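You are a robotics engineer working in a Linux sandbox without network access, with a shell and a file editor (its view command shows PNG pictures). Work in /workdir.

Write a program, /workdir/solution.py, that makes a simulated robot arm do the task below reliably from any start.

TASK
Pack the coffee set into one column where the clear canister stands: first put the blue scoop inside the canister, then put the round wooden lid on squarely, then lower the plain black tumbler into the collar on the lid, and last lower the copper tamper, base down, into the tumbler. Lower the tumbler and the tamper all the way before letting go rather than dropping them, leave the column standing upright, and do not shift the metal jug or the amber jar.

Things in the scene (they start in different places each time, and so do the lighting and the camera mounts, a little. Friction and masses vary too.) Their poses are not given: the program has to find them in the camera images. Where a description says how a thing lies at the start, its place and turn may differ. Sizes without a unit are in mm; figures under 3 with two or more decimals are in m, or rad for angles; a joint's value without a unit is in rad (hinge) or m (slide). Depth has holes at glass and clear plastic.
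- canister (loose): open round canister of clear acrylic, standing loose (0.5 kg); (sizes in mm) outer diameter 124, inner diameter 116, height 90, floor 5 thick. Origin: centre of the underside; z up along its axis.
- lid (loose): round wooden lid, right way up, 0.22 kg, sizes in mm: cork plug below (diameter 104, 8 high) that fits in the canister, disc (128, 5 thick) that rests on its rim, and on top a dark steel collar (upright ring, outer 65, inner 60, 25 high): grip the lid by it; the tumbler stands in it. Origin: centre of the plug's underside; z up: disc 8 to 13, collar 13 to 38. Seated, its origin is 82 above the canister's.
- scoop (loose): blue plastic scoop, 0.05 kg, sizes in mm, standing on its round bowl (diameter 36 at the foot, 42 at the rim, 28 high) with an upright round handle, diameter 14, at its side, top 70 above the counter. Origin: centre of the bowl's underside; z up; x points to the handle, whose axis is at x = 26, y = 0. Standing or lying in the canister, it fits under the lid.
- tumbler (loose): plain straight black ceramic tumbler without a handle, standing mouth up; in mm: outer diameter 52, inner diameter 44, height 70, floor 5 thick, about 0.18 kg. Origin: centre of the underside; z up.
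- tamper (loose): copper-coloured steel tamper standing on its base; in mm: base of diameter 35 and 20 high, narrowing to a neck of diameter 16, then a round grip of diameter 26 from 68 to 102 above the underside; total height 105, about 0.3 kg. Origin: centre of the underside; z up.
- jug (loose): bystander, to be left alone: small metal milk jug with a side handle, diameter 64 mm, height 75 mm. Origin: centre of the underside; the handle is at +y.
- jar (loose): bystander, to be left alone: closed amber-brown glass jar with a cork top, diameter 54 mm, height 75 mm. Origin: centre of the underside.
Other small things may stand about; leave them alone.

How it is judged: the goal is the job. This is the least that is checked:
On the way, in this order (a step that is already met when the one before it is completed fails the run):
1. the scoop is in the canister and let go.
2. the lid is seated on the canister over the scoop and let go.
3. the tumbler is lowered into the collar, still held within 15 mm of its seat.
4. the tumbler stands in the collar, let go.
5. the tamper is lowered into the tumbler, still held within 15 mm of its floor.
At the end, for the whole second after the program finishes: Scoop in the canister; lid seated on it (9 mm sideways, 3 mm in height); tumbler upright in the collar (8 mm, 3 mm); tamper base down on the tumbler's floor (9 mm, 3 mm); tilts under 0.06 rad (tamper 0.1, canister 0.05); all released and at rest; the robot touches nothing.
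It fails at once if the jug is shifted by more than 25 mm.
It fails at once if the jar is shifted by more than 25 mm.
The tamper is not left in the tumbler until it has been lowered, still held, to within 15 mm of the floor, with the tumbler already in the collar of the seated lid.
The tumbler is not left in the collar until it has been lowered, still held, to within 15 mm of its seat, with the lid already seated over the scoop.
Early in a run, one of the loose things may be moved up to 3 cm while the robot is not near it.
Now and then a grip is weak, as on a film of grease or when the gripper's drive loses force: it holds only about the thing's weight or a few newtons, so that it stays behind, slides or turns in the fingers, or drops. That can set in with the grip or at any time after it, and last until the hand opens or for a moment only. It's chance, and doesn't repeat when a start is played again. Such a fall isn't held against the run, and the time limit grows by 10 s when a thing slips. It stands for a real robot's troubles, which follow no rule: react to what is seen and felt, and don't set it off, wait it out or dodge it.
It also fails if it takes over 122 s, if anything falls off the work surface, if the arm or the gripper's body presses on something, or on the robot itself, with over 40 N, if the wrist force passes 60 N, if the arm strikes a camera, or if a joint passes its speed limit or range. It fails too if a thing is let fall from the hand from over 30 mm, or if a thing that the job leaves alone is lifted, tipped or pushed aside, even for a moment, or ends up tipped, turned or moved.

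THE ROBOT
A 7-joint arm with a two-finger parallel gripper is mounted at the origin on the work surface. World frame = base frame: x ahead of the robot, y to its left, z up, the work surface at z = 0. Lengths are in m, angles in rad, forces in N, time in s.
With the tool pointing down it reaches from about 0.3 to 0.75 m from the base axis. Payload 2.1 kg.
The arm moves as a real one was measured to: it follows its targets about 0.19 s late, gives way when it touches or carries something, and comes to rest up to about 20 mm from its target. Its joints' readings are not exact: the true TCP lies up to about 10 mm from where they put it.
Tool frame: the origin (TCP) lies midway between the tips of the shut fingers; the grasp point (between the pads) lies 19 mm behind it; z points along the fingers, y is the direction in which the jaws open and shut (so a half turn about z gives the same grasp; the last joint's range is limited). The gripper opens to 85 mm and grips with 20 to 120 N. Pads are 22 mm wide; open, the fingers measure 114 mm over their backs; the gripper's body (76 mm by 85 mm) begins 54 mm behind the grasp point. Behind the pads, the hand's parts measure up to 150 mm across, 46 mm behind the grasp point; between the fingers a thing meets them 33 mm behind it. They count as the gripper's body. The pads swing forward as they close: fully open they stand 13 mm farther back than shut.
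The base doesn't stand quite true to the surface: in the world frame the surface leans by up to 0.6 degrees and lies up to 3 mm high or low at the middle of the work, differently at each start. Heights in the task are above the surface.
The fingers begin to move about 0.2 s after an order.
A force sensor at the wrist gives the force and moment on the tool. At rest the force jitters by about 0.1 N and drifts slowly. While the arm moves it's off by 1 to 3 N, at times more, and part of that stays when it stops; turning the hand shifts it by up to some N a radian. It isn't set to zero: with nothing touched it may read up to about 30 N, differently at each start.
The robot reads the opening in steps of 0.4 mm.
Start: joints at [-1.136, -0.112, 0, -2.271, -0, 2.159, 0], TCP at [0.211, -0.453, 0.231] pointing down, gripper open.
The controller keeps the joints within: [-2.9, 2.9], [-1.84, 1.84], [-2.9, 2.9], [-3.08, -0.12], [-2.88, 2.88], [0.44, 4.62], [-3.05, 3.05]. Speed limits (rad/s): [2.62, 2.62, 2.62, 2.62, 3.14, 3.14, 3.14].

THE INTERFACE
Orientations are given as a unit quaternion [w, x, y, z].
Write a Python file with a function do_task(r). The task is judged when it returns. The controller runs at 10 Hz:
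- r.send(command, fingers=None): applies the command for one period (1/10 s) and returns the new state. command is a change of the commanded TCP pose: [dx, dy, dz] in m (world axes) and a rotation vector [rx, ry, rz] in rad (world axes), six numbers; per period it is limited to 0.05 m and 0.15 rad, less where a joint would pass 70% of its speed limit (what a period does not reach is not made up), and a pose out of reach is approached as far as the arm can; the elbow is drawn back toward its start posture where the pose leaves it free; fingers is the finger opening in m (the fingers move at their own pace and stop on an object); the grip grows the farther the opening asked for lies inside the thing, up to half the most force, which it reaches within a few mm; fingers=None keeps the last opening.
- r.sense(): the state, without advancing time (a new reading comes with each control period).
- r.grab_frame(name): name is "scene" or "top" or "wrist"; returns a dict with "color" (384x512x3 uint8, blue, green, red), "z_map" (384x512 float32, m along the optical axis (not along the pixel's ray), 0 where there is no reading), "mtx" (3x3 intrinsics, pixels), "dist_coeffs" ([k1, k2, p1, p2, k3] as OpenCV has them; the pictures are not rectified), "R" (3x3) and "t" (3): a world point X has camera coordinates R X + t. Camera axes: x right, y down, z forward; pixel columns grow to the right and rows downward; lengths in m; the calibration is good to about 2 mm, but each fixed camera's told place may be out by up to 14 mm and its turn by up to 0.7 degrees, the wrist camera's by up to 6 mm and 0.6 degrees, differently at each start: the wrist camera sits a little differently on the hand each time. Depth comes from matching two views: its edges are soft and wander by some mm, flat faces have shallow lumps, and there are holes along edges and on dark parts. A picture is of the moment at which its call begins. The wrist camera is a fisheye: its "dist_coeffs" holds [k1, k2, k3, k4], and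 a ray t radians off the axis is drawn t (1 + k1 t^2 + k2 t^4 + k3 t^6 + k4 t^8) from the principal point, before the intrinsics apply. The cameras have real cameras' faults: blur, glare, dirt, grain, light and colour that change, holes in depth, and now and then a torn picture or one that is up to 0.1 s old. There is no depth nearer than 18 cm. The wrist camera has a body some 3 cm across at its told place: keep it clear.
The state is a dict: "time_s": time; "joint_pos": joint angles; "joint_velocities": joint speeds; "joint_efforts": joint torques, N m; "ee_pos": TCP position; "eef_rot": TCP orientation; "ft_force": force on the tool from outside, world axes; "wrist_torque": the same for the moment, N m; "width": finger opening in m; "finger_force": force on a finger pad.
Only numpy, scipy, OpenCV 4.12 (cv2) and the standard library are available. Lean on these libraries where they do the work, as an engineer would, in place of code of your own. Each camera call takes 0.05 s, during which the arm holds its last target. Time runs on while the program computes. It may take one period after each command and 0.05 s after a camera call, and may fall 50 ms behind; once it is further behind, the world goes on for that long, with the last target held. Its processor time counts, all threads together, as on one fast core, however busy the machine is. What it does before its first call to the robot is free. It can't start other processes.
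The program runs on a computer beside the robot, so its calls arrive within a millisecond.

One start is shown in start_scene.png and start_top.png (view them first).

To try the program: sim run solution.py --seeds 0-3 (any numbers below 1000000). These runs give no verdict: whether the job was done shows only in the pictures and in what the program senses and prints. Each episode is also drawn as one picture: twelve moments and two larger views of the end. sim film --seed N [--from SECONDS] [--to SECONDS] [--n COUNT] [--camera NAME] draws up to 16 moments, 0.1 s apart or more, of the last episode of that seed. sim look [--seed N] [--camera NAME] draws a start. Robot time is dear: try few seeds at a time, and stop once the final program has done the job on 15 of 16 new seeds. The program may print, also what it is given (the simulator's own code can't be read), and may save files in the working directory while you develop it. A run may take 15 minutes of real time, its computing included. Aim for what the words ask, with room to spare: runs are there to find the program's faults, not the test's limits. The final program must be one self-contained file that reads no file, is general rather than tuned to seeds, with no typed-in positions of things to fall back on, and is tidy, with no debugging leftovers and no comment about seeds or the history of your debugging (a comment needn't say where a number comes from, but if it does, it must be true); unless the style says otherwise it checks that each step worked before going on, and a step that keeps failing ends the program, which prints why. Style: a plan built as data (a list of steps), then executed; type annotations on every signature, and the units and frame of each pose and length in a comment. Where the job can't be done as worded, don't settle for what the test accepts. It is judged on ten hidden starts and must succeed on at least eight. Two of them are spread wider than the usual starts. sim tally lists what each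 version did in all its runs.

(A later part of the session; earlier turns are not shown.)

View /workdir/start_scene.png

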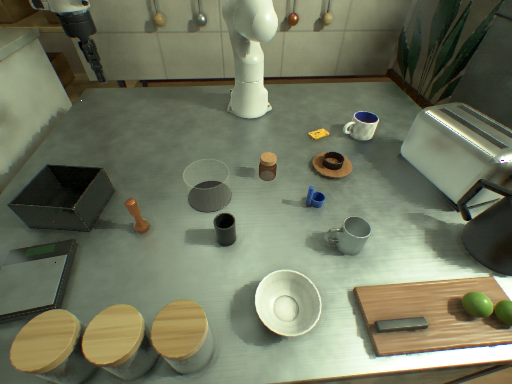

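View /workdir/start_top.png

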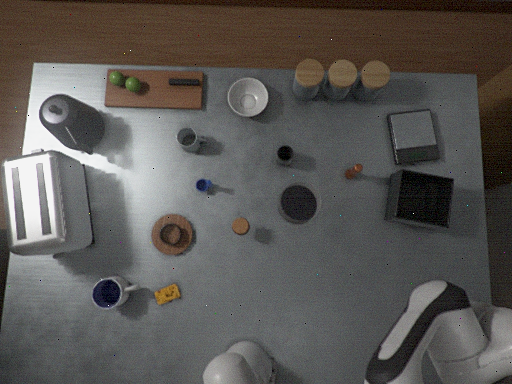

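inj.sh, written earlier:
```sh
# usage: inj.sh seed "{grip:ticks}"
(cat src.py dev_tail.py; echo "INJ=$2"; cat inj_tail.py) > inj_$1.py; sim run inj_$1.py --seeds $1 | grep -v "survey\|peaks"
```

```bash
cd /workdir && cat -n src.py | sed -n 1,600p
```

```bash
cd /workdir && cat -n src.py | sed -n 600,1200p; cat inj.sh; cat dev_tail.py
```

```text
     1	"""Pack the coffee set into one column: scoop, lid, tumbler, tamper.
     2	
     3	The fixed cameras find the things roughly.  The wrist camera, its mount
     4	calibrated at the start, then fits each thing's known shape to depth from close
     5	by.  Things are set down by touch, and each step is checked with another look.
     6	
     7	Lengths are in m, angles in rad, forces in N and times in s.  "World" is the
     8	robot's base frame as the joint readings give it.  A "height" is measured from
     9	the counter as the camera in question sees it.
    10	"""
    11	from __future__ import annotations
    12	
    13	from collections import deque
    14	from contextlib import suppress
    15	from dataclasses import dataclass, replace
    16	from functools import partial
    17	from itertools import product
    18	from typing import Any, Callable
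    19	
    20	import cv2
    21	import numpy as np
    22	from scipy import optimize
    23	from scipy.spatial.transform import Rotation
    24	
    25	Array = np.ndarray
    26	Robot = Any
    27	UP = np.array([0.0, 0.0, 1.0])
    28	
    29	
    30	class StepFailed(Exception):
    31	    """A step did not work; the message says why."""
    32	
    33	
    34	# ---------------------------------------------------------------- the things
    35	
    36	@dataclass(frozen=True)
    37	class Shape:
    38	    """A solid of revolution, in its own frame (origin under it, z up its axis)."""
    39	    name: str
    40	    outline_mm: tuple[tuple[float, float], ...]  # (radius, z) in mm, from the axis over the top and down
    41	    lowest: float = 0.007                        # m above the origin; points below that are not used
    42	
    43	    @property
    44	    def outline(self) -> Array:
    45	        """(radius, z) corners in m."""
    46	        return np.array(self.outline_mm) / 1000
    47	
    48	    @property
    49	    def radius(self) -> float:
    50	        """m, at the widest."""
    51	        return float(self.outline[:, 0].max())
    52	
    53	    @property
    54	    def height(self) -> float:
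    55	        """m, from the origin to the top."""
    56	        return float(self.outline[:, 1].max())
    57	
    58	
    59	CANISTER = Shape("canister", ((0, 5), (58, 5), (58, 90), (62, 90), (62, 0)))
    60	LID = Shape("lid", ((0, 13), (30, 13), (30, 38), (32.5, 38), (32.5, 13), (64, 13), (64, 8)))
    61	TUMBLER = Shape("tumbler", ((0, 5), (22, 5), (22, 70), (26, 70), (26, 0), (0, 0)), lowest=0.020)
    62	TAMPER = Shape("tamper", ((0, 105), (10, 105), (13, 102), (13, 68), (8, 58), (8, 33), (17.5, 20), (17.5, 0), (0, 0)))
    63	SCOOP = Shape("scoop", ((0, 70), (7, 70), (7, 30)), lowest=0.034)  # the handle, by which it is carried
    64	BOWL = Shape("scoop's bowl", ((0, 3), (16, 3), (19, 28), (21, 28), (18, 0), (0, 0)))
    65	BOWL_OFFSET = 0.026  # m, from the scoop's handle to its bowl
    66	CAN_INNER = 0.058    # m, the canister's inner radius
    67	CAN_FLOOR = 0.005    # m, above its underside
    68	
    69	
    70	# ---------------------------------------------------------------- the plan
    71	
    72	@dataclass(frozen=True)
    73	class Step:
    74	    """Put one thing on or in another."""
    75	    thing: Shape
    76	    onto: Shape
    77	    tips: float            # m above the thing's origin: where the finger tips hold it
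    78	    width: float           # m, the thing's width there
    79	    opening: float         # m, the fingers' opening before and after
    80	    seat: float            # m, the thing's origin above that of onto, once in place
    81	    early: float           # m; a touch farther than this above the seat is not the seat
    82	    must_lower: bool       # it does not count if it merely fell into place
    83	    fallen_grips: tuple[float, ...] = ()  # m up its axis: where it can be gripped should it topple
    84	    fallen_opening: float = 0.0           # m, the fingers' opening for that
    85	
    86	    @property
    87	    def rim(self) -> float:
    88	        """m, from the seat up to the rim that the thing has to pass."""
    89	        return self.onto.height - self.seat
    90	
    91	
    92	PLAN = [
    93	    Step(SCOOP, CANISTER, tips=0.042, width=0.014, opening=0.042, seat=0.005, early=0.020, must_lower=False,
    94	         fallen_grips=(0.020,), fallen_opening=0.080),
    95	    Step(LID, CANISTER, tips=0.020, width=0.065, opening=0.085, seat=0.082, early=0.005, must_lower=False),
    96	    Step(TUMBLER, LID, tips=0.037, width=0.052, opening=0.078, seat=0.013, early=0.013, must_lower=True,
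    97	         fallen_grips=(0.040, 0.025), fallen_opening=0.076),
    98	    Step(TAMPER, TUMBLER, tips=0.075, width=0.026, opening=0.056, seat=0.005, early=0.013, must_lower=True,
    99	         fallen_grips=(0.080, 0.044), fallen_opening=0.048),
   100	]
   101	
   102	
   103	# ---------------------------------------------------------------- perception
   104	
   105	CELL = 0.003    # m, side of a search grid's cell
   106	SLICE = 0.008   # m, thickness of a height slice
   107	
   108	
   109	@dataclass
   110	class Grid:
   111	    """Square cells over a rectangle of the counter."""
   112	    low: Array   # m, world xy
   113	    high: Array  # m, world xy
   114	
   115	    @property
   116	    def size(self) -> tuple[int, int]:
   117	        nx, ny = np.ceil((self.high - self.low) / CELL).astype(int)
   118	        return int(nx), int(ny)
   119	
   120	    def centres(self) -> Array:
   121	        """World xy (m) of each cell."""
   122	        return self.low + (np.moveaxis(np.indices(self.size), 0, -1) + 0.5) * CELL
   123	
   124	    def total(self, xy: Array, weights: Array) -> Array:
   125	        """Sum of the weights that fall in each cell; xy in m, world."""
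   126	        cells = np.floor((xy - self.low) / CELL).astype(int)
   127	        inside = ((cells >= 0) & (cells < self.size)).all(axis=1)
   128	        flat = np.ravel_multi_index(cells[inside].T, self.size)
   129	        return np.bincount(flat, weights[inside], np.prod(self.size)).reshape(self.size).astype(np.float32)
   130	
   131	    def peak(self, score: Array, allowed: Array) -> tuple[Array, float]:
   132	        """World xy (m) of the best of the allowed cells, and its score."""
   133	        cell = np.unravel_index(np.argmax(np.where(allowed, score, -np.inf)), score.shape)
   134	        return self.low + (np.array(cell) + 0.5) * CELL, float(score[cell])
   135	
   136	
   137	def search_grid(xy: Array, reach: float) -> tuple[Grid, Array]:
   138	    """A grid round world xy (m), and which of its cells lie within reach (m)."""
   139	    grid = Grid(xy - reach - 0.09, xy + reach + 0.09)
   140	    return grid, np.linalg.norm(grid.centres() - xy, axis=2) < reach
   141	
   142	
   143	def kernel_offsets(reach: float) -> Array:
   144	    """World xy (m) of each cell of a square kernel, from its middle."""
   145	    half = int(reach / CELL)
   146	    return (np.moveaxis(np.indices((2 * half + 1,) * 2), 0, -1) - half) * CELL
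   147	
   148	
   149	def ring_kernel(radius: float, reach: float) -> Array:
   150	    """The cells of a square kernel of some reach (m) that lie on a circle (m)."""
   151	    return np.abs(np.linalg.norm(kernel_offsets(reach), axis=2) - radius) < CELL
   152	
   153	
   154	def correlate(image: Array, kernel: Array) -> Array:
   155	    return cv2.filter2D(image, -1, kernel.astype(np.float32), borderType=cv2.BORDER_CONSTANT)
   156	
   157	
   158	def unit(vector: Array) -> Array:
   159	    return vector / np.linalg.norm(vector)
   160	
   161	
   162	def heading_vector(angle: float) -> Array:
   163	    """The level world unit vector in a direction (rad)."""
   164	    return np.array([np.cos(angle), np.sin(angle), 0.0])
   165	
   166	
   167	def azimuth(vector: Array) -> float:
   168	    """Direction (rad) of a world vector, seen from above."""
   169	    return float(np.arctan2(vector[1], vector[0]))
   170	
   171	
   172	def cylindrical(offsets: Array, axis: Array) -> tuple[Array, Array]:
   173	    """Distance from and along a unit axis (m) of points given from an origin on it."""
   174	    axial = offsets @ axis
   175	    return np.linalg.norm(offsets - axial[..., None] * axis, axis=-1), axial
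   176	
   177	
   178	class Lens:
   179	    """A camera's pixel rays (camera frame, z = 1) and its projection."""
   180	
   181	    def __init__(self, frame: dict) -> None:
   182	        self.matrix = np.asarray(frame["mtx"], float)
   183	        self.distortion = np.asarray(frame["dist_coeffs"], float)
   184	        self.fisheye = len(self.distortion) == 4
   185	        rows, cols = np.indices(frame["z_map"].shape)
   186	        pixels = np.dstack([cols, rows]).astype(float).reshape(-1, 1, 2)
   187	        undistort = cv2.fisheye.undistortPoints if self.fisheye else cv2.undistortPoints
   188	        flat = undistort(pixels, self.matrix, self.distortion).reshape(*rows.shape, 2)
   189	        self.rays = np.dstack([flat, np.ones(rows.shape)])
   190	        self.usable = np.linalg.norm(flat, axis=2) < 1.8
   191	
   192	    def project(self, points: Array) -> Array:
   193	        """Pixels (column, row) of camera-frame points (m); a plain lens's slight distortion is left out."""
   194	        if self.fisheye:
   195	            flat = (points[..., :2] / np.maximum(points[..., 2:], 1e-3)).reshape(-1, 1, 2)
   196	            return cv2.fisheye.distortPoints(flat, self.matrix, self.distortion).reshape(*points.shape[:-1], 2)
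   197	        return (points @ self.matrix.T)[..., :2] / points[..., 2:]
   198	
   199	
   200	class View:
   201	    """Several frames from one camera pose, merged into world points with the counter's plane."""
   202	
   203	    def __init__(self, lens: Lens, frames: list[dict], rotation: Array, eye: Array, around: Array,
   204	                 reach: float) -> None:
   205	        """rotation: camera to world; eye: m, world; points are kept within reach (m) of around (world xy)."""
   206	        stack = np.sort(np.stack([frame["z_map"] for frame in frames]), axis=0)
   207	        count = (stack > 0).sum(axis=0)
   208	        median = np.minimum(len(frames) - (count + 1) // 2, len(frames) - 1)
   209	        depth = np.take_along_axis(stack, median[None], axis=0)[0]
   210	        self.lens, self.rotation, self.eye = lens, rotation, eye
   211	        self.holes = (2 * count <= len(frames)) & lens.usable
   212	        self.rays = lens.rays @ rotation.T
   213	        cliff = cv2.dilate(depth, None) - cv2.erode(np.where(depth > 0, depth, 9.0), None) > 0.2
   214	        points = eye + self.rays * depth[..., None]
   215	        kept = ~self.holes & lens.usable & ~cliff & (np.abs(points[..., :2] - around).max(axis=2) < reach)
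   216	        self.points = points[kept]                                           # m, world
   217	        self.colours = frames[len(frames) // 2]["color"][kept].astype(float)
   218	        self.areas = (depth[kept] / lens.matrix[0, 0]) ** 2                  # m^2 seen by each pixel
   219	        self.plane = self._fit_plane(self.points[::5])                       # z = plane . (x, y, 1)
   220	        self.heights = self.points[:, 2] - self.counter(self.points[:, :2])  # m
   221	
   222	    @staticmethod
   223	    def _fit_plane(points: Array) -> Array:
   224	        points = points[np.abs(points[:, 2]) < 0.04]
   225	        if len(points) < 200:
   226	            raise StepFailed("a camera does not see the counter")
   227	        design = np.c_[points[:, :2], np.ones(len(points))]
   228	        plane = np.array([0.0, 0.0, np.median(points[:, 2])])
   229	        for band in (0.010, 0.006, 0.004, 0.003):
   230	            flat = np.abs(design @ plane - points[:, 2]) < band
   231	            plane = np.linalg.lstsq(design[flat], points[flat, 2], rcond=None)[0]
   232	        return plane
   233	
   234	    @property
   235	    def normal(self) -> Array:
   236	        """The counter's unit normal, world."""
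   237	        return unit(np.r_[-self.plane[:2], 1.0])
   238	
   239	    def counter(self, xy: Array) -> Array:
   240	        """World z (m) of the counter at world xy."""
   241	        return xy @ self.plane[:2] + self.plane[2]
   242	
   243	    def raised(self, lowest: float, spacing: float) -> Array:
   244	        """World xy and height (m) of the points above a height (m), thinned to a spacing (m), strays left out."""
   245	        points = np.c_[self.points[:, :2], self.heights][self.heights > lowest]
   246	        _, first, count = np.unique(np.round(points / spacing), axis=0, return_index=True, return_counts=True)
   247	        return points[first[count > 1]]
   248	
   249	    def shift(self, xy: Array) -> None:
   250	        """Correct the camera's place by world xy (m)."""
   251	        self.eye = self.eye + np.r_[xy, 0.0]
   252	        self.points[:, :2] += xy
   253	        self.plane[2] -= self.plane[:2] @ xy
   254	
   255	    def pixels(self, xy: Array, height: float) -> Array:
   256	        """Pixels (column, row) of the points at world xy and a height (m)."""
   257	        points = np.concatenate([xy, self.counter(xy)[..., None] + height], axis=-1)
   258	        return self.lens.project((points - self.eye) @ self.rotation).astype(np.float32)
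   259	
   260	    def crossing(self, rays: Array, height: float) -> Array:
   261	        """World xy (m) at which world rays from the eye pass a height (m)."""
   262	        fall = np.minimum(rays[:, 2] - rays[:, :2] @ self.plane[:2], -1e-3)
   263	        length = (self.counter(self.eye[:2]) + height - self.eye[2]) / fall
   264	        return self.eye[:2] + rays[:, :2] * length[:, None]
   265	
   266	
   267	def align(view: View, reference: View, grid: Grid) -> None:
   268	    """Shift a view so that its raised points fall on those of the reference."""
   269	    pad = 14  # cells
   270	    maps = [cv2.GaussianBlur(np.minimum(grid.total(v.points[:, :2], (v.heights > 0.02) & (v.heights < 0.11)), 1),
   271	                             (0, 0), 1.0) for v in (reference, view)]
   272	    match = cv2.matchTemplate(maps[0], maps[1][pad:-pad, pad:-pad], cv2.TM_CCOEFF)
   273	    view.shift((np.array(np.unravel_index(np.argmax(match), match.shape)) - pad) * CELL)
   274	
   275	
   276	def outline_distance(shape: Shape, radial: Array, axial: Array, sight: Array | None = None) -> Array:
   277	    """Distance (m) of (radius, z) points from the outline.  With sight, the (radial, axial)
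   278	    directions to the eye, faces that are turned away from the eye count as farther."""
   279	    start, edge = shape.outline[:-1], np.diff(shape.outline, axis=0)
   280	    offset = np.stack([radial, axial], axis=-1)[..., None, :] - start
   281	    along = np.clip((offset * edge).sum(-1) / (edge ** 2).sum(-1), 0, 1)
   282	    distance = np.linalg.norm(offset - along[..., None] * edge, axis=-1)
   283	    if sight is not None:
   284	        distance += 0.002 * (sight @ np.stack([-edge[:, 1], edge[:, 0]]) <= 0)
< truncated lines 285-364 >
...nge: Array) -> tuple[Array, Array]:
   365	        turned = unit(axis + change[3:] @ sideways / 0.05)
   366	        return origin + change[:3] + (axis - turned) * shape.height / 2, turned
   367	
   368	    def distances(change: Array) -> Array:
   369	        at, along = pose(change)
   370	        radial, axial = cylindrical(points - at, along)
   371	        outward = (points - at - axial[:, None] * along) / (radial[:, None] + 1e-9)
   372	        to_eye = view.eye - points
   373	        return outline_distance(shape, radial, axial, np.c_[(to_eye * outward).sum(axis=1), to_eye @ along])
   374	
   375	    radial, axial = cylindrical(view.points - origin, axis)
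   376	    points = view.points[(radial < shape.radius + 0.006) & (axial > shape.lowest)
   377	                         & (axial < shape.height + 0.015) & (view.heights > 0.005)]
   378	    if len(points) < 20:
   379	        raise StepFailed(f"the {shape.name} is not where it was expected")
   380	    points = points[::1 + len(points) // 1500]
   381	    change = np.zeros(5)
   382	    for scale in (0.003, 0.001):
   383	        change = optimize.least_squares(lambda c: np.r_[distances(c), 0.5 * c[3:]], change, loss="cauchy",
   384	                                        f_scale=scale, x_scale=0.001, max_nfev=12, xtol=1e-3, ftol=1e-4).x
   385	    at, along = pose(change)
   386	    return Fit(shape, at, along, view.normal, float(at[2] - view.counter(at[:2])),
   387	               float(np.mean(distances(change) < 0.002)))
   388	
   389	
   390	def fit_canister(view: View, xy: Array) -> Fit:
   391	    """Refine the canister's world xy (m) on the borders of the hole that its wall leaves in depth."""
   392	    holes = cv2.medianBlur(view.holes.astype(np.uint8), 3)
   393	    rays = view.rays[cv2.morphologyEx(holes, cv2.MORPH_GRADIENT, np.ones((3, 3), np.uint8)) > 0]
   394	    foot, rim = view.crossing(rays, CAN_FLOOR), view.crossing(rays, CANISTER.height)
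   395	
   396	    def misses(centre: Array, foot: Array, rim: Array) -> Array:
   397	        run = rim - foot
   398	        part = np.clip(((centre - foot) * run).sum(axis=1) / ((run ** 2).sum(axis=1) + 1e-12), 0, 1)
   399	        outer = np.linalg.norm(foot + part[:, None] * run - centre, axis=1) - CANISTER.radius
   400	        inner = np.maximum(np.linalg.norm(foot - centre, axis=1), np.linalg.norm(rim - centre, axis=1)) - CAN_INNER
   401	        return np.where(np.abs(outer) < np.abs(inner), outer, inner)
   402	
   403	    for band in (0.010, 0.005):
   404	        near = np.abs(misses(xy, foot, rim)) < band
   405	        if near.sum() < 100:
   406	            raise StepFailed("the canister is not where it was expected")
   407	        xy = optimize.least_squares(misses, xy, args=(foot[near], rim[near]), loss="cauchy",
   408	                                    f_scale=band / 3, x_scale=0.001).x
   409	    support = np.mean(np.abs(misses(xy, foot[near], rim[near])) < 0.0025)
   410	    return Fit(CANISTER, np.r_[xy, view.counter(xy)], view.normal, view.normal, 0.0, float(support))
   411	
   412	
   413	def locate(view: View, shape: Shape, xy: Array, reach: float, base: float = 0.0) -> Fit:
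   414	    """Find an upright thing within reach (m) of world xy, its origin at about height base (m)."""
   415	    grid, within = search_grid(xy, reach)
   416	    xy, score = grid.peak(upright_score(view, grid, shape, base), within)
   417	    if score < (0.2 if shape is CANISTER else 0.3):
   418	        print("   miss", shape.name, "%.2f" % score)  # DEBUG
   419	        raise StepFailed(f"the {shape.name} is not where it was expected")
   420	    if shape is CANISTER:
   421	        fit = fit_canister(view, xy)
   422	    else:
   423	        fit = fit_shape(view, shape, np.r_[xy, view.counter(xy) + base], view.normal)
   424	    print("   see", shape.name, "%.2f" % score, (fit.origin * 1e3).round(1), "h %.1f tilt %.3f sup %.2f" % (fit.height * 1e3, fit.tilt, fit.support), fit.normal[:2].round(4))  # DEBUG
   425	    if fit.support < (0.5 if shape is CANISTER else 0.78) or abs(fit.height - base) > 0.015 or fit.tilt > 0.35:
   426	        raise StepFailed(f"what stands in the {shape.name}'s place does not have its shape")
   427	    return fit
   428	
   429	
   430	def locate_fallen(view: View, thing: Shape, xy: Array, reach: float) -> Fit:
   431	    """Find a thing lying on its side within reach (m) of world xy; a scoop is found by its blue bowl.
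   432	
   433	    Which end of a tumbler is which is left open.
   434	    """
   435	    shape = replace(BOWL if thing is SCOOP else thing, lowest=-0.006)
   436	    blue = view.colours[:, 0] > 1.3 * view.colours[:, 2] + 10
   437	    weights = view.areas / (2 * shape.radius * shape.height) * (blue if thing is SCOOP else 1.0)
   438	    grid, within = search_grid(xy, reach)
   439	    guesses = []
   440	    for angle in np.linspace(0, 2 * np.pi, 24, endpoint=False):
   441	        axis = heading_vector(angle)
   442	        place, score = grid.peak(shape_score(view, grid, shape, axis, shape.radius,
   443	                                             (0.007, 2 * shape.radius + 0.016), weights, 0.005), within)
   444	        guesses.append((score, np.r_[place, view.counter(place) + shape.radius] - axis * shape.height / 2, axis))
   445	    best = [guess for guess in sorted(guesses, key=lambda guess: -guess[0])[:3] if guess[0] > 0.25]
   446	    fits = [fit_shape(view, shape, origin, axis) for _, origin, axis in best]
   447	    print("   fallen", thing.name, "%.2f" % max(g[0] for g in guesses), [((f.middle * 1e3).round(), f.axis.round(2), round(f.support, 2)) for f in fits])  # DEBUG
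   448	    fit = max(fits, key=lambda fit: fit.support, default=None)
   449	    if fit is None or fit.support < (0.6 if thing is SCOOP else 0.78) or abs(fit.tilt - np.pi / 2) > 0.4:
   450	        raise StepFailed(f"the {thing.name} is neither standing nor lying where it was expected")
   451	    if thing is SCOOP:
   452	        offsets = view.points[blue & (view.heights > 0.005)] - fit.middle
   453	        if np.sum(offsets[np.linalg.norm(offsets, axis=1) < 0.07] @ fit.axis) < 0:  # the handle marks the top
   454	            return fit.reversed()
   455	    return fit
   456	
   457	
   458	def base_faces_eye(view: View, fit: Fit) -> bool:
   459	    """Whether the end of a lying tumbler that faces the camera, at the fit's origin, is closed."""
   460	    radial, axial = cylindrical(view.points - fit.origin, fit.axis)
   461	    disc = 0.7 * fit.shape.radius
   462	    expected = np.pi * disc ** 2 * (unit(fit.origin - view.eye) @ fit.axis)
   463	    print("   end", view.areas[(radial < disc) & (np.abs(axial) < 0.005)].sum() / expected)  # DEBUG
   464	    return bool(view.areas[(radial < disc) & (np.abs(axial) < 0.005)].sum() > 0.35 * expected)
   465	
   466	
   467	# ---------------------------------------------------------------- the arm
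   468	#
   469	# A pose is six numbers: the TCP's world position (m); the x and y of the world
   470	# rotation vector that leans the tool from pointing straight down (rad); and its
   471	# yaw, the world direction of the tool's x axis before leaning (rad).  The last
   472	# joint is in the middle of its range when the yaw is the position's azimuth.
   473	
   474	PERIOD = 0.1                       # s
   475	LAG = np.array([0.4, 0.35, 0.25])  # how the last three commands, oldest first, make up the pose reached
   476	MAX_OPENING = 0.085                # m
   477	MAX_TURN = 2.2                     # rad, of the yaw from the azimuth
   478	FIRM_GRIP = 40.0                   # N on a pad
   479	TOUCH = 3.2                        # N on the tool
   480	LINKS = ((0.0, 0.333, 0), (0.0, 0.0, -1), (0.0, 0.316, 1), (0.0825, 0.0, 1), (-0.0825, 0.384, -1),
   481	         (0.0, 0.0, 1), (0.088, 0.0, 1))  # modified Denavit-Hartenberg a (m), d (m), alpha (quarter turns)
   482	FLANGE_TO_TCP = 0.28               # m, from the last link's origin
   483	FRICTION = np.array([1.5, 3.0, 1.5, 8.0, 12.0, 12.0, 12.0]) / 1000  # rad by which a moving joint trails
   484	
   485	
   486	def jacobian(joints: Array, tcp: Array) -> Array:
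   487	    """World motion of the TCP (m, rad) per radian of each joint; tcp in m, world."""
   488	    turns = Rotation.from_euler("XZ", np.c_[np.array(LINKS)[:, 2] * np.pi / 2, joints]).as_matrix()
   489	    rotation, origin, columns = np.eye(3), np.zeros(3), []
   490	    for (a, d, _), turn in zip(LINKS, turns):
   491	        origin = origin + rotation @ (np.array([a, 0.0, 0.0]) + d * turn[:, 2])
   492	        rotation = rotation @ turn
   493	        columns.append(np.r_[np.cross(rotation[:, 2], tcp - origin), rotation[:, 2]])
   494	    return np.array(columns).T
   495	
   496	
   497	def drift_matrix(position: Array) -> Array:
   498	    """World error (m) of a TCP reading (m, world) per unit of radial and of tangential drift with height."""
   499	    outward = heading_vector(azimuth(position))
   500	    return np.c_[outward, np.cross(UP, outward)] * (position[2] - 0.15)
   501	
   502	
   503	def wrap(angle: float) -> float:
   504	    """The same direction (rad) between -pi and pi."""
   505	    return (angle + np.pi) % (2 * np.pi) - np.pi
   506	
   507	
   508	def tool_rotation(pose: Array) -> Rotation:
   509	    """Tool frame to world."""
   510	    return Rotation.from_rotvec([pose[3], pose[4], 0.0]) * Rotation.from_euler("ZX", [pose[5], np.pi])
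   511	
   512	
   513	def lean_to(up: Array) -> Array:
   514	    """The lean (rad) that points the tool against a world unit vector."""
   515	    return np.cross(UP, up)[:2] / np.sinc(np.arccos(np.clip(up[2], -1, 1)) / np.pi)
   516	
   517	
   518	def make_pose(position: Array, up: Array, yaw: float) -> Array:
   519	    """The pose at a world position (m), pointing against the world unit vector up, at a yaw (rad)."""
   520	    return np.r_[position, lean_to(up), azimuth(position) + wrap(yaw - azimuth(position))]
   521	
   522	
   523	def at_z(pose: Array, z: float) -> Array:
   524	    """The same pose at another world z (m)."""
   525	    return np.r_[pose[:2], z, pose[3:]]
   526	
   527	
   528	def run_up(pose: Array, z: float) -> Array:
   529	    """Where to start, at world z (m), a descent to a pose: a little farther from the base, so that the
   530	    elbow only closes on the way and does not stick in reversing."""
   531	    return at_z(pose, z) + np.r_[unit(pose[:2]) * 0.008, np.zeros(4)]
   532	
   533	
   534	def reachable(pose: Array) -> bool:
   535	    """Whether a pose leaves the wrist and the last joint well within their ranges."""
   536	    wrist = pose[:3] - tool_rotation(pose).apply(UP) * FLANGE_TO_TCP
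   537	    return bool(np.linalg.norm(wrist[:2]) > 0.33 and np.linalg.norm(wrist - UP * LINKS[0][1]) < 0.77
   538	                and abs(pose[5] - azimuth(wrist)) < MAX_TURN)
   539	
   540	
   541	def tip_retreat(opening: float) -> float:
   542	    """How far (m) the finger tips stand behind the TCP at an opening (m)."""
   543	    return 0.013 * (opening / MAX_OPENING) ** 2.3
   544	
   545	
   546	def hand_clearance(obstacles: Array, pose: Array, opening: float) -> float:
   547	    """Least distance (m) from the hand and its wake to obstacle points (m, world), at an opening (m)."""
   548	    finger = opening / 2 + 0.015
   549	    tips = tip_retreat(opening)
   550	    boxes = np.array([  # m, tool frame: middle in x, half size in x, half size in y, start behind the TCP
   551	        [0.0, 0.012, finger, tips],                      # pads
   552	        [0.0, 0.018, finger + 0.012, tips + 0.028],      # fingers
   553	        [0.0, 0.020, min(finger + 0.030, 0.075), 0.050],  # knuckles
   554	        [0.0, 0.040, 0.045, 0.070],                      # body
   555	        [-0.05, 0.045, 0.035, 0.120],                    # camera
   556	        [0.0, 0.060, 0.060, 0.150]])                     # wrist
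   557	    local = ((obstacles - pose[:3]) @ tool_rotation(pose).as_matrix())[:, None, :]
   558	    gaps = np.stack([np.abs(local[..., 0] - boxes[:, 0]) - boxes[:, 1], np.abs(local[..., 1]) - boxes[:, 2],
   559	                     local[..., 2] + boxes[:, 3]])
   560	    return float(np.linalg.norm(np.maximum(gaps, 0), axis=0).min(initial=1.0))
   561	
   562	
   563	def roomiest(obstacles: Array, poses: list[Array], opening: float, costs: Array) -> int:
   564	    """Index of the pose with most room for the hand at an opening (m), less its cost (m)."""
   565	    room = np.array([hand_clearance(obstacles, pose, opening) for pose in poses])
   566	    print("   room %.0f of %d" % (room.max(initial=0) * 1e3, len(poses)))  # DEBUG
   567	    if room.max(initial=0.0) < 0.002:
   568	        raise StepFailed("there is no pose within reach that leaves room for the hand")
   569	    return int(np.argmax(np.where(room < 0.002, -np.inf, np.minimum(room, 0.022) - costs)))
   570	
   571	
   572	class Arm:
   573	    """Closed-loop motion: each command allows for the joints' friction and the sag observed."""
   574	
   575	    def __init__(self, robot: Robot) -> None:
   576	        self.robot = robot
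   577	        self.state = robot.sense()
   578	        self.drift = np.zeros(2)                 # m per m of rise, radial and tangential, that the readings miss
   579	        self.goal = np.r_[np.zeros(5), azimuth(self.state["ee_pos"])]
   580	        self.goal = self.pose                    # where the tool should be
   581	        self.offset = np.zeros(6)                # pose asked for, less pose reached
   582	        self.asked = deque([self.goal] * 3, 3)   # the last goals with that offset
   583	        self.lead = np.zeros(7)                  # rad, each joint's allowance for friction
   584	        self.command = self.goal                 # the controller's target: all of these together
   585	        self.held_width: float | None = None     # m, while a thing is carried
   586	
   587	    @property
   588	    def pose(self) -> Array:
   589	        """The measured pose."""
   590	        rotation = Rotation.from_quat(self.state["eef_rot"], scalar_first=True)
   591	        lean = lean_to(-rotation.apply(UP))
   592	        x_axis = (Rotation.from_rotvec(np.r_[lean, 0.0]).inv() * rotation).apply([1.0, 0.0, 0.0])
   593	        position = self.state["ee_pos"] + drift_matrix(self.state["ee_pos"]) @ self.drift
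   594	        return np.r_[position, lean, self.goal[5] + wrap(azimuth(x_axis) - self.goal[5])]
   595	
   596	    def tick(self, goal: Array, fingers: float | None = None, gain: float | Array = 0.0) -> None:
   597	        """One period toward a pose, with an opening (m); gain is how fast the offset is learnt."""
   598	        idle = round((self.robot.sense()["time_s"] - self.state["time_s"]) / PERIOD)
   599	        self.asked.extend([self.asked[-1]] * min(idle, 3))
   600	        motion = jacobian(self.state["joint_pos"], self.state["ee_pos"])
```

```text
   600	        motion = jacobian(self.state["joint_pos"], self.state["ee_pos"])
   601	        self.lead = np.clip(self.lead + 4 * np.linalg.pinv(motion) @ (goal - self.goal), -FRICTION, FRICTION)
   602	        asked = goal + self.offset
   603	        command = asked + motion @ self.lead
   604	        turn = (tool_rotation(command) * tool_rotation(self.command).inv()).as_rotvec()
   605	        self.state = self.robot.send(np.r_[command[:3] - self.command[:3], turn], fingers)
   606	        self.goal, self.command = goal, command
   607	        self.offset = self.offset + gain * (LAG @ np.array(self.asked) - self.pose - self.offset)
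   608	        self.asked.append(asked)
   609	        LOG.append(dict(self.state, goal=goal, pose=self.pose, off=self.offset))  # DEBUG
   610	        if self.held_width is not None and self.state["width"] < max(self.held_width - 0.007, 0.003):
   611	            self.held_width = None
   612	            raise StepFailed("it slipped out of the fingers")
   613	
   614	    def wait(self, periods: int, fingers: float | None = None, gain: float = 0.0) -> None:
   615	        for _ in range(periods):
   616	            self.tick(self.goal, fingers, gain)
   617	
   618	    def move(self, target: Array, fingers: float | None = None, speed: float = 0.35) -> None:
   619	        """Go smoothly in a straight line to a pose, at a mean speed of at most speed (m/s)."""
   620	        start, change = self.goal, target - self.goal
   621	        distance, lean, turn = np.linalg.norm(change[:3]), np.linalg.norm(change[3:5]), abs(change[5])
   622	        duration = max(distance / speed, np.sqrt(distance / 0.22), np.hypot(lean / 0.65, turn / 0.9), 0.2)
   623	        periods = int(np.ceil(duration / PERIOD))
   624	        for part in np.arange(1, periods + 1) / periods:
   625	            self.tick(start + change * part ** 2 * (3 - 2 * part), fingers)
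   626	
   627	    def come_to_rest(self, creep: float = 0.02) -> None:
   628	        """Wait until the arm is near its goal with no joint faster than creep (rad/s)."""
   629	        self.wait(3)
   630	        for _ in range(15):
   631	            astray = np.linalg.norm((self.pose - self.goal)[:3]) > 0.018
   632	            if not astray and np.abs(self.state["joint_velocities"]).max() < creep:
   633	                return
   634	            self.wait(1, gain=0.4 * astray)
   635	
   636	    def side_error(self, tip: Array) -> float:
   637	        """Horizontal distance (m) of a tool-frame point (m) from where the goal would have it."""
   638	        actual, wanted = (pose[:3] + tool_rotation(pose).apply(tip) for pose in (self.pose, self.goal))
   639	        return float(np.linalg.norm((actual - wanted)[:2]))
   640	
   641	    def lower(self, target: Array, tip: Array, gate: float, beyond: float = 0.0) -> bool:
   642	        """Go down to a pose and up to beyond (m) farther; True if something stopped the hand.
   643	
   644	        Just above world z gate (m) the TCP only creeps while the tool-frame point tip (m) is off line.
   645	        """
   646	        start = self.goal
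   647	        forces, pressed, on_line, z = [], 0, 0, start[2]
   648	        while z > target[2] - beyond:
   649	            on_line = on_line + 1 if self.side_error(tip) < 0.0016 else 0
   650	            if 0 < z - gate < 0.010 and on_line < 2:
   651	                speed = 0.005
   652	            else:
   653	                speed = 0.025 if -0.012 < z - gate < 0.020 or z - target[2] < 0.016 else 0.06
   654	            z = max(z - speed * PERIOD, target[2] - beyond)
   655	            aside = np.clip((z - gate - 0.010) / max(start[2] - gate - 0.010, 0.005), 0, 1) * (start - target)
   656	            forces.append(self.state["ft_force"][2])
   657	            free, before = np.median(forces[:8]), self.pose[2]
   658	            gain = np.array([0.6, 0.6, 0.3, 0.6, 0.6, 0.6]) * (forces[-1] - free < TOUCH / 2)
   659	            self.tick(at_z(target + aside, z), gain=gain)
   660	            push = self.state["ft_force"][2] - free
   661	            pressed = pressed + 1 if push > TOUCH else 0
   662	            if push > 3 * TOUCH or pressed >= 4 or (pressed and speed > 0.02 and before - self.pose[2] < 0.001):
   663	                self.goal = at_z(self.goal, self.pose[2])
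   664	                return True
   665	        return False
   666	
   667	    def grip(self) -> Array:
   668	        """Close on a thing and ease it off its support; returns the pose at which the fingers met it.
   669	
   670	        If the grip gives, the thing is put back.
   671	        """
   672	        self.wait(2, 0.0, gain=0.3)
   673	        closing = self.pose
   674	        for _ in range(10):
   675	            before = self.state["width"]
   676	            self.wait(1)
   677	            if self.state["finger_force"] < 1.0:
   678	                closing = self.pose
   679	            if abs(before - self.state["width"]) < 0.0005 and self.state["finger_force"] > FIRM_GRIP:
   680	                break
   681	        if self.state["width"] < 0.005:
   682	            raise StepFailed("the fingers closed on nothing")
   683	        rest = self.goal
   684	        for rise in (0.002, 0.005, 0.009, 0.013, 0.017):
   685	            if self.state["finger_force"] < FIRM_GRIP:
   686	                self.move(rest)
   687	                self.wait(1)
   688	                raise StepFailed("the grip is weak")
   689	            self.tick(at_z(rest, rest[2] + rise))
   690	        self.held_width = self.state["width"]
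   691	        return closing
   692	
   693	    def let_go(self, opening: float) -> None:
   694	        """Open the fingers to an opening (m)."""
   695	        self.held_width = None
   696	        self.wait(5, opening)
   697	
   698	
   699	# ---------------------------------------------------------------- the job
   700	
   701	WORK_AREA = Grid(np.array([0.15, -0.55]), np.array([0.85, 0.55]))  # m, world xy
   702	HOVER_Z = 0.19      # m, world z of the TCP for a first look at a thing on the counter
   703	SEARCH_Z = 0.27     # m, the same for a thing that is lost
   704	CLOSE_LOOK = 0.050  # m, TCP above a thing's top for a close look; depth ends a little nearer
   705	HEADROOM = 0.035    # m, kept over whatever is passed
   706	LOOK_SHIFTS = np.array([[0, 0, 0], [0, 0, 0], [20, 20, 30], [-10, -25, 30], [25, -10, 40]]) / 1000  # m, world:
   707	# one for each attempt at a step, so that a view spoilt by glare or dirt is not simply taken again
   708	
   709	
   710	def fallen_grasp(step: Step, fit: Fit, obstacles: Array) -> tuple[Array, float]:
   711	    """A pose across a lying thing, clear of obstacles (m, world), and its lean (rad) toward the thing's top."""
   712	    over = unit(fit.normal - fit.axis * (fit.normal @ fit.axis))
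   713	    options = []
   714	    leans = {0.78: 0.0, 0.52: 0.004, 0.0: 0.018, -0.4: 0.020}  # rad: the room (m) that it must gain to be chosen
   715	    for (lean, cost), place, flip in product(leans.items(), step.fallen_grips, (0, np.pi)):
   716	        position = fit.origin + fit.axis * place - UP * 0.4 * (fit.shape.radius - 0.012)
   717	        pose = make_pose(position, np.cos(lean) * over + np.sin(lean) * fit.axis, azimuth(fit.axis) + flip)
   718	        if reachable(pose):
   719	            options.append((pose, lean, cost + 0.001 * abs(pose[5] - azimuth(position))))
   720	    poses, costs = [pose for pose, _, _ in options], [cost for _, _, cost in options]
   721	    return options[roomiest(obstacles, poses, step.fallen_opening, np.array(costs))][:2]
   722	
   723	
   724	def resting_pose(fit: Fit, grasp: Array, lean: float, in_hand: Array, obstacles: Array, opening: float) -> Array:
   725	    """Where to set down a lying thing that is held as fallen_grasp gives (origin in the tool frame, m).
   726	
   727	    It is stood upright on a spot free of obstacles (m, world).  If the hand does not lean toward its top,
   728	    it is laid there instead, its top not pointing away from the base.
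   729	    """
   730	    stands = lean > 0
   731	    spots = [fit.middle[:2] + 0.04 * np.array(cell) for cell in product(range(-6, 7), repeat=2)]
   732	    farthest, room = (0.70, 0.055) if stands else (0.64, 0.065)
   733	    spots = [spot for spot in spots if 0.40 < np.linalg.norm(spot) < farthest
   734	             and np.linalg.norm(obstacles[:, :2] - spot, axis=1).min() > room]
   735	    poses = []
   736	    for spot in sorted(spots, key=lambda spot: np.linalg.norm(spot - fit.middle[:2]))[:5]:
   737	        for turn in np.linspace(-np.pi, np.pi, 12, endpoint=False):
   738	            top = heading_vector(azimuth(fit.axis) + turn)
   739	            if stands:  # upright, it is held from the side that lay on top
   740	                origin = np.r_[spot, fit.origin[2] - fit.height]
   741	                pose = make_pose(origin, unit(np.sin(lean) * fit.normal - np.cos(lean) * top), grasp[5] + turn)
   742	                pose[:3] -= tool_rotation(pose).apply(in_hand)
   743	            else:
   744	                pose = make_pose(np.r_[spot, grasp[2]], np.cos(lean) * UP + np.sin(lean) * top, grasp[5] + turn)
   745	            if reachable(pose) and (stands or top[:2] @ unit(spot) < 0.1):
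   746	                poses.append(pose)
   747	    costs = [0.004 * abs(pose[5] - grasp[5]) + 0.03 * np.linalg.norm(pose[:2] - grasp[:2]) for pose in poses]
   748	    return poses[roomiest(obstacles, poses, opening, np.array(costs))]
   749	
   750	
   751	class Job:
   752	    """What is known about the scene, and the actions that the steps are made of."""
   753	
   754	    def __init__(self, robot: Robot) -> None:
   755	        self.robot = robot
   756	        self.arm = Arm(robot)
   757	        self.lenses: dict[str, Lens] = {}
   758	        self.mount_turn = np.zeros(3)         # rad, tool frame: correction of the wrist camera's mount
   759	        self.mount_shift = np.zeros(3)        # m, tool frame: the same
   760	        self.look_shift = LOOK_SHIFTS[0]      # m, world
   761	        self.skyline = np.zeros((0, 3))       # m, world xy and height of the raised points
   762	        self.places: dict[Shape, Array] = {}  # m, world xy where each thing was last known to be
   763	        self.column: dict[Shape, Fit] = {}    # the things in place
   764	        self.column_yaw = 0.0                 # rad, world: the hand's yaw at the column
   765	        self.strayed: set[Shape] = set()      # things that were carried off and may be on the column
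   766	        self.lowered: set[Shape] = set()      # things that were lowered to their seat before being let go
   767	
   768	    def persist(self, name: str, action: Callable[[], None]) -> None:
   769	        """Repeat an action until it works or the attempts are used up."""
   770	        for shift in LOOK_SHIFTS:
   771	            self.look_shift = shift
   772	            try:
   773	                return action()
   774	            except StepFailed as why:
   775	                print(f"{self.robot.sense()['time_s']:.1f} s, {name}: {why}")
   776	        raise StepFailed(f"{name} failed {len(LOOK_SHIFTS)} times")
   777	
   778	    # ---- seeing
   779	
   780	    def view(self, camera: str, around: Array, reach: float) -> View:
   781	        """A still view of the counter within reach (m) of world xy."""
   782	        frames = [self.robot.grab_frame(camera) for _ in range(3)]
   783	        FRAMES.append((camera, self.arm.state, [dict(f,z_map=(f['z_map']*1e4).clip(0,65000).astype('u2'),color=f['color'] if i==1 else None) for i,f in enumerate(frames)], around))  # DEBUG
   784	        if camera not in self.lenses:
   785	            self.lenses[camera] = Lens(frames[0])
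   786	        rotation = frames[1]["R"].T
   787	        eye = -rotation @ frames[1]["t"]
   788	        if camera == "wrist":
   789	            pose = self.arm.pose
   790	            tool = tool_rotation(pose)
   791	            turn = Rotation.from_rotvec(tool.apply(self.mount_turn))
   792	            rotation = turn.as_matrix() @ rotation
   793	            eye = pose[:3] + turn.apply(eye - self.arm.state["ee_pos"]) + tool.apply(self.mount_shift)
   794	        return View(self.lenses[camera], frames, rotation, eye, around, reach)
   795	
   796	    def look(self, position: Array, yaw: float, up: Array = UP, hanging: float = 0.0, wide: bool = False) -> View:
   797	        """A wrist view from a TCP world position (m) and yaw (rad); hanging as for travel.
   798	
   799	        A wide view takes in more of the counter and does not wait for the last creep of the arm.
   800	        """
   801	        self.travel(make_pose(position + self.look_shift, up, yaw), hanging, None if hanging else MAX_OPENING)
   802	        self.arm.come_to_rest(0.05 if wide else 0.02)
   803	        return self.view("wrist", position[:2], 0.35 if wide else 0.22)
   804	
   805	    def survey(self) -> None:
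   806	        """Find everything roughly with the two fixed cameras."""
   807	        top, scene = (self.view(camera, (WORK_AREA.low + WORK_AREA.high) / 2, 0.6) for camera in ("top", "scene"))
   808	        align(scene, top, WORK_AREA)
   809	        reach = np.linalg.norm(WORK_AREA.centres(), axis=2)
   810	        for shape in (CANISTER, *(step.thing for step in PLAN)):
   811	            score = sum(cv2.dilate(upright_score(view, WORK_AREA, shape), None) for view in (top, scene))
   812	            self.places[shape], best = WORK_AREA.peak(score, (reach > 0.27) & (reach < 0.82))
   813	            print("   survey", shape.name, (self.places[shape] * 1e3).round(), round(best, 2))  # DEBUG
   814	            if best < 0.6:
   815	                raise StepFailed(f"the {shape.name} is not to be seen")
   816	        points = np.vstack([view.raised(0.02, 0.01) for view in (top, scene)])
   817	        self.skyline = points[(points[:, 2] < 0.21) & (np.linalg.norm(points[:, :2], axis=1) > 0.2)]  # not the robot
   818	
   819	    def calibrate(self) -> None:
   820	        """View the lid from two heights and with the hand turned three ways, to find the wrist camera's
   821	        true mount and how the hand drifts from its readings as it goes up or down."""
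   822	        xy = self.places[LID]
   823	        rows, values = [], []
   824	        low = max(0.14, self.clear_z(xy, xy))
   825	        for z, turn in ((low + 0.1, -1.15), (low, -1.15), (low, 0.0), (low, 1.15)):
   826	            fit = locate(self.look(np.r_[xy, z], azimuth(xy) + turn), LID, self.places[LID], 0.08)
   827	            self.places[LID] = fit.origin[:2]
   828	            tcp = self.arm.pose[:3]
   829	            axes = tool_rotation(self.arm.pose).as_matrix()[:, :2]
   830	            # Unknowns: mount turn (2), mount shift (2), drift (2), true normal (3), true origin (3).
   831	            rows += [np.c_[np.cross(axes.T, fit.normal).T, np.zeros((3, 4)), -np.eye(3), np.zeros((3, 3))],
   832	                     np.c_[np.cross(axes.T, fit.origin - tcp).T, axes, drift_matrix(tcp), np.zeros((3, 3)), -np.eye(3)]]
< truncated lines 234-291 >
... = locate(view, below.shape, below.origin[:2], 0.06, below.height)
   891	        self.places[CANISTER] = self.column[step.onto].origin[:2]
   892	        return None
   893	
   894	    def accept(self, step: Step, fit: Fit | None) -> bool:
   895	        """Whether what inspect saw completes the step; if so, it is noted as part of the column."""
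   896	        if fit is None or (step.must_lower and step.thing not in self.lowered):
   897	            return False
   898	        if step.thing is not SCOOP:
   899	            below = self.column[step.onto]
   900	            print("   placed off", ((fit.origin - below.origin - fit.normal * step.seat) * 1e3).round(1))  # DEBUG
   901	            # Only the tamper's grip shows above the tumbler: too little to judge its tilt closely.
   902	            if abs(fit.height - below.height - step.seat) > 0.003 or fit.tilt > (0.1 if step.thing is TAMPER else 0.04):
   903	                return False
   904	            self.column[step.thing] = fit
   905	        return True
   906	
   907	    def sight(self, step: Step, view: View, xy: Array, reach: float) -> Fit:
   908	        """The step's thing on the counter, standing or lying, within reach (m) of world xy."""
   909	        try:
   910	            fit = locate(view, step.thing, xy, reach)
   911	        except StepFailed:
   912	            if not step.fallen_grips:
   913	                raise
   914	            fit = locate_fallen(view, step.thing, xy, reach)
   915	        self.places[step.thing] = fit.middle[:2]
   916	        return fit
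   917	
   918	    def search(self, step: Step) -> None:
   919	        """Look all round the place where the step's thing was last known to be."""
   920	        xy = self.places[step.thing]
   921	        above = np.r_[unit(xy) * np.clip(np.linalg.norm(xy) + 0.05, 0.4, 0.68), SEARCH_Z]
   922	        for turn in (0.0, 2.0, -2.0):
   923	            with suppress(StepFailed):
   924	                self.sight(step, self.look(above, azimuth(xy) + turn, wide=True), xy, 0.3)
   925	                return
   926	        raise StepFailed(f"the {step.thing.name} is not to be found")
   927	
   928	    def find(self, step: Step) -> tuple[Fit, View]:
   929	        """Hover over the step's thing on the counter and see how it stands or lies."""
   930	        def hover() -> tuple[Fit, View]:
   931	            xy = self.places[step.thing]
   932	            over = unit(xy) * min(np.linalg.norm(xy), 0.75)
   933	            view = self.look(np.r_[over, max(HOVER_Z, self.clear_z(over, over))], azimuth(xy), wide=True)
   934	            return self.sight(step, view, xy, 0.08), view
   935	
   936	        with suppress(StepFailed):
   937	            return hover()
   938	        self.search(step)
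   939	        return hover()
   940	
   941	    # ---- handling
   942	
   943	    def clear_z(self, start: Array, end: Array) -> float:
   944	        """World z (m) above which the hand may go straight between two world xy (m)."""
   945	        posts = np.vstack([self.skyline, self.column_posts()])
   946	        run = end - start
   947	        part = np.clip((posts[:, :2] - start) @ run / (run @ run + 1e-9), 0, 1)
   948	        aside = np.linalg.norm(posts[:, :2] - start - part[:, None] * run, axis=1)
   949	        return float(posts[aside < 0.09, 2].max(initial=0.05) + HEADROOM)
   950	
   951	    def travel(self, target: Array, hanging: float = 0.0, fingers: float | None = None) -> None:
   952	        """Go to a pose over all that is on the way; hanging (m) is how far a load reaches below the TCP."""
   953	        start = self.arm.goal
   954	        if hanging or np.linalg.norm(target[:2] - start[:2]) > 0.02 or abs(target[5] - start[5]) > 0.3:
   955	            z = self.clear_z(start[:2], target[:2]) + hanging
   956	            if z > start[2] + 0.005:
   957	                self.arm.move(at_z(start, z))
   958	            if z > target[2] + 0.005:
   959	                self.arm.move(at_z(target, z), fingers)
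   960	        self.arm.move(target, fingers)
   961	
   962	    def take(self, fit: Fit, target: Array, opening: float) -> Array:
   963	        """Come down on a thing to a pose, at an opening (m), and grip it; returns its origin in the tool frame (m)."""
   964	        arm = self.arm
   965	        top = fit.origin[2] + (fit.shape.radius if fit.lying else fit.shape.height)
   966	        above = run_up(target, top + 0.02)
   967	        if np.linalg.norm((above - arm.goal)[:2]) > 0.015:
   968	            arm.move(at_z(above, max(arm.goal[2], above[2])), opening)
   969	        arm.move(above, opening)
   970	        try:
   971	            if arm.lower(target, np.zeros(3), gate=target[2] + 0.002) and arm.pose[2] > target[2] + 0.008:
   972	                raise StepFailed(f"the hand met something on its way to the {fit.shape.name}")
   973	            pose = arm.grip()
   974	        except StepFailed:
   975	            arm.let_go(opening)
   976	            arm.move(at_z(arm.goal, top + CLOSE_LOOK), speed=0.1)
   977	            raise
   978	        in_hand = tool_rotation(pose).inv().apply(fit.origin - pose[:3])
   979	        print("   grip %.1f s w %.1f f %.1f" % (arm.state["time_s"], arm.state["width"] * 1e3, arm.state["finger_force"]), (in_hand * 1e3).round(1))  # DEBUG
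   980	        return in_hand * [1.0, 0.0, 1.0]  # the jaws centre it
   981	
   982	    def put(self, in_hand: Array, target: Array, rim: float = 0.0, beyond: float = 0.018) -> float:
   983	        """Carry a thing (origin in the tool frame, m) over a pose and lower it until it touches, past a rim
   984	        (m above its seat) and at most beyond (m) the pose; returns how far (m) above the pose it stopped."""
   985	        arm = self.arm
   986	        self.travel(run_up(target, target[2] + rim + HEADROOM), hanging=float(np.linalg.norm(in_hand)))
   987	        arm.wait(2)
   988	        arm.wait(2, gain=0.4)
   989	        arm.lower(target, in_hand, gate=target[2] + rim, beyond=beyond)
   990	        print("   put %.1f s short %.1f side %.1f" % (arm.state["time_s"], (arm.pose[2] - target[2]) * 1e3, arm.side_error(in_hand) * 1e3))  # DEBUG
   991	        return float(arm.pose[2] - target[2])
   992	
   993	    def release(self, opening: float, top: float) -> None:
   994	        """Let go to an opening (m), and rise clear of a top at world z (m)."""
   995	        self.arm.let_go(opening)
   996	        self.arm.move(at_z(self.arm.goal, max(top + CLOSE_LOOK, self.arm.goal[2])), speed=0.15)
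   997	
   998	    def stand_up(self, step: Step, fit: Fit, view: View) -> None:
   999	        """Grip a fallen thing with the hand leaning over its top, swing it upright and set it down.
  1000	
  1001	        Where the hand cannot lean, the thing is only laid down again at a better place and heading.
  1002	        """
  1003	        if step.thing is SCOOP:  # its handle lies between the fingers too
  1004	            obstacles = self.obstacles(view, replace(fit, shape=SCOOP), BOWL_OFFSET + 0.011)
  1005	        else:
  1006	            obstacles = self.obstacles(view, fit, fit.shape.radius + 0.006)
  1007	        obstacles = np.vstack([obstacles * [1, 1, part] for part in (1.0, 0.66, 0.33)])
  1008	        if step.thing is TUMBLER:
  1009	            fit = self.orient_tumbler(fit)
  1010	        opening = step.fallen_opening
  1011	        grasp, lean = fallen_grasp(step, fit, obstacles)
  1012	        in_hand = tool_rotation(grasp).inv().apply(fit.origin - grasp[:3])
  1013	        rest = resting_pose(fit, grasp, lean, in_hand, obstacles, opening)
  1014	        print("   stand", grasp.round(2), rest.round(2))  # DEBUG
  1015	        z = max(HOVER_Z, self.clear_z(grasp[:2], rest[:2]) + fit.shape.height)
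  1016	        self.travel(at_z(grasp, HOVER_Z), fingers=opening)
  1017	        self.take(fit, grasp, opening)
  1018	        self.arm.move(at_z(grasp, z))
  1019	        self.places[step.thing] = rest[:2]
  1020	        self.arm.move(at_z(rest, z))
  1021	        self.put(in_hand, rest, beyond=0.030)
  1022	        self.release(opening, step.thing.height + 0.02)
  1023	
  1024	    def orient_tumbler(self, fit: Fit) -> Fit:
  1025	        """Look at one end of the lying tumbler, to have the fit's origin at its base."""
  1026	        if fit.axis[:2] @ fit.middle[:2] < 0:
  1027	            fit = fit.reversed()
  1028	        xy = fit.origin[:2] - 0.11 * fit.axis[:2] + 0.075 * unit(fit.origin[:2])  # the camera is behind the TCP
  1029	        view = self.look(np.r_[xy, HOVER_Z + 0.01], azimuth(xy))
  1030	        seen = locate_fallen(view, TUMBLER, fit.middle[:2], 0.04)
  1031	        if seen.axis @ fit.axis < 0:
  1032	            seen = seen.reversed()
  1033	        return seen if base_faces_eye(view, seen) else seen.reversed()
  1034	
  1035	    def approach(self, step: Step) -> tuple[Fit, float]:
  1036	        """Get a close look at the step's thing, standing; returns its pose and the yaw (rad) to take it at."""
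  1037	        fit, view = self.find(step)
  1038	        for _ in range(2):
  1039	            if fit.lying:
  1040	                print(f"The {step.thing.name} has toppled; standing it up")
  1041	                self.stand_up(step, fit, view)
  1042	                fit, view = self.find(step)
  1043	        if fit.lying:
  1044	            raise StepFailed(f"the {step.thing.name} does not stay standing")
  1045	        yaw = self.clearest_yaw(self.obstacles(view, fit, step.thing.radius + 0.008),
  1046	                                fit.origin + UP * (step.tips - tip_retreat(step.width)), step.opening)
  1047	        ahead = 0.012 * heading_vector(yaw)  # keeps the thing out of the fingers' shadow in depth
  1048	        position = fit.origin + fit.normal * (step.thing.height + CLOSE_LOOK) + ahead + self.look_shift
  1049	        self.arm.move(make_pose(position, fit.normal, yaw), step.opening)
  1050	        self.arm.come_to_rest()
  1051	        return locate(self.view("wrist", fit.origin[:2], 0.22), step.thing, fit.origin[:2], 0.04, fit.height), yaw
  1052	
  1053	    def deliver(self, step: Step, in_hand: Array) -> None:
  1054	        """Lower the held thing (origin in the tool frame, m) onto its seat and let go."""
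  1055	        if step.thing is SCOOP:
  1056	            self.inspect(step, hanging=float(in_hand[2]))
  1057	        below = self.column[step.onto]
  1058	        target = make_pose(below.origin + below.normal * step.seat, below.normal, self.column_yaw)
  1059	        target[:3] -= tool_rotation(target).apply(in_hand)
  1060	        target[:2] += below.normal[:2] * step.rim / 2
  1061	        short = self.put(in_hand, target, step.rim)
  1062	        if short > max(step.rim - 0.003, step.early):  # it came down on the rim
  1063	            short = self.put(in_hand, target, step.rim)
  1064	        if short > step.early:
  1065	            raise StepFailed(f"it stopped short of its seat in the {step.onto.name}")
  1066	        self.lowered.add(step.thing)
  1067	        self.release(step.opening, below.origin[2] + max(step.seat + step.thing.height, step.onto.height))
  1068	
  1069	    @staticmethod
  1070	    def grip_pose(step: Step, fit: Fit, yaw: float) -> Array:
  1071	        """The pose at which to hold a standing thing, at a yaw (rad)."""
  1072	        up = fit.axis if fit.tilt > 0.06 else fit.normal
  1073	        return make_pose(fit.origin + up * (step.tips - tip_retreat(step.width)), up, yaw)
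  1074	
  1075	    def carry(self, step: Step, fit: Fit, yaw: float) -> None:
  1076	        """Take the thing at a yaw (rad) and deliver it; if that fails with it still in hand, put it back."""
  1077	        arm, source = self.arm, self.grip_pose(step, fit, yaw)
  1078	        in_hand = self.take(fit, source, step.opening)
  1079	        try:
  1080	            self.deliver(step, in_hand)
  1081	        except StepFailed:
  1082	            if np.linalg.norm(arm.pose[:2] - source[:2]) > 0.02:
  1083	                self.strayed.add(step.thing)
  1084	            if arm.held_width is None:
  1085	                xy = self.places[step.thing] = arm.pose[:2]
  1086	                arm.move(at_z(arm.goal, max(arm.goal[2], self.clear_z(xy, xy))))
  1087	            else:
  1088	                self.put(in_hand, source)
  1089	                self.release(step.opening, fit.origin[2] + step.thing.height)
  1090	            raise
  1091	
  1092	    def reseat(self, step: Step, fit: Fit) -> None:
  1093	        """Ease up a thing that slipped into its place by itself, and lower it there by hand."""
  1094	        source = self.grip_pose(step, fit, self.column_yaw)
  1095	        in_hand = self.take(fit, source, step.opening)
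  1096	        self.arm.wait(3)
  1097	        self.arm.lower(source, in_hand, gate=source[2] - 0.02, beyond=0.018)
  1098	        self.lowered.add(step.thing)
  1099	        self.release(step.opening, fit.origin[2] + step.thing.height)
  1100	
  1101	    def perform(self, step: Step) -> None:
  1102	        """Take the step's thing from wherever it is, put it in place and check it."""
  1103	        fit = self.inspect(step) if step.thing in self.strayed else None
  1104	        if self.accept(step, fit):
  1105	            return
  1106	        self.lowered.discard(step.thing)
  1107	        if fit is None:
  1108	            self.strayed.discard(step.thing)
  1109	            self.carry(step, *self.approach(step))
  1110	        elif step.must_lower:
  1111	            self.reseat(step, fit)
  1112	        else:
  1113	            self.carry(step, fit, self.column_yaw)
  1114	        self.strayed.add(step.thing)
  1115	        self.places[step.thing] = self.places[CANISTER]
  1116	        if not self.accept(step, self.inspect(step)):
  1117	            raise StepFailed(f"it is not properly in the {step.onto.name}")
  1118	
  1119	
  1120	def do_task(r: Robot) -> None:
  1121	    cv2.setNumThreads(1)
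  1122	    job = Job(r)
  1123	    actions = [("survey", job.survey), ("camera calibration", job.calibrate)]
  1124	    actions += [(f"{step.thing.name} to {step.onto.name}", partial(job.perform, step)) for step in PLAN]
  1125	    try:
  1126	        for name, action in actions:
  1127	            job.persist(name, action)
  1128	    except StepFailed as why:
  1129	        print(f"Stopped: {why}")
  1130	    else:
  1131	        print(f"The column is packed, after {r.sense()['time_s']:.1f} s")
# usage: inj.sh seed "{grip:ticks}"
(cat src.py dev_tail.py; echo "INJ=$2"; cat inj_tail.py) > inj_$1.py; sim run inj_$1.py --seeds $1 | grep -v "survey\|peaks"

import pickle, traceback, os
LOG=[];FRAMES=[]
_do=do_task
def do_task(r):
    np.set_printoptions(suppress=True)
    try: _do(r)
    except Exception: print(traceback.format_exc())
    key=int(abs(r.grab_frame('top')['t'][0])*1e7)
    pickle.dump((LOG,FRAMES[-30:]),open('data/run_%d.pkl'%key,'wb'));print('log',key)
```

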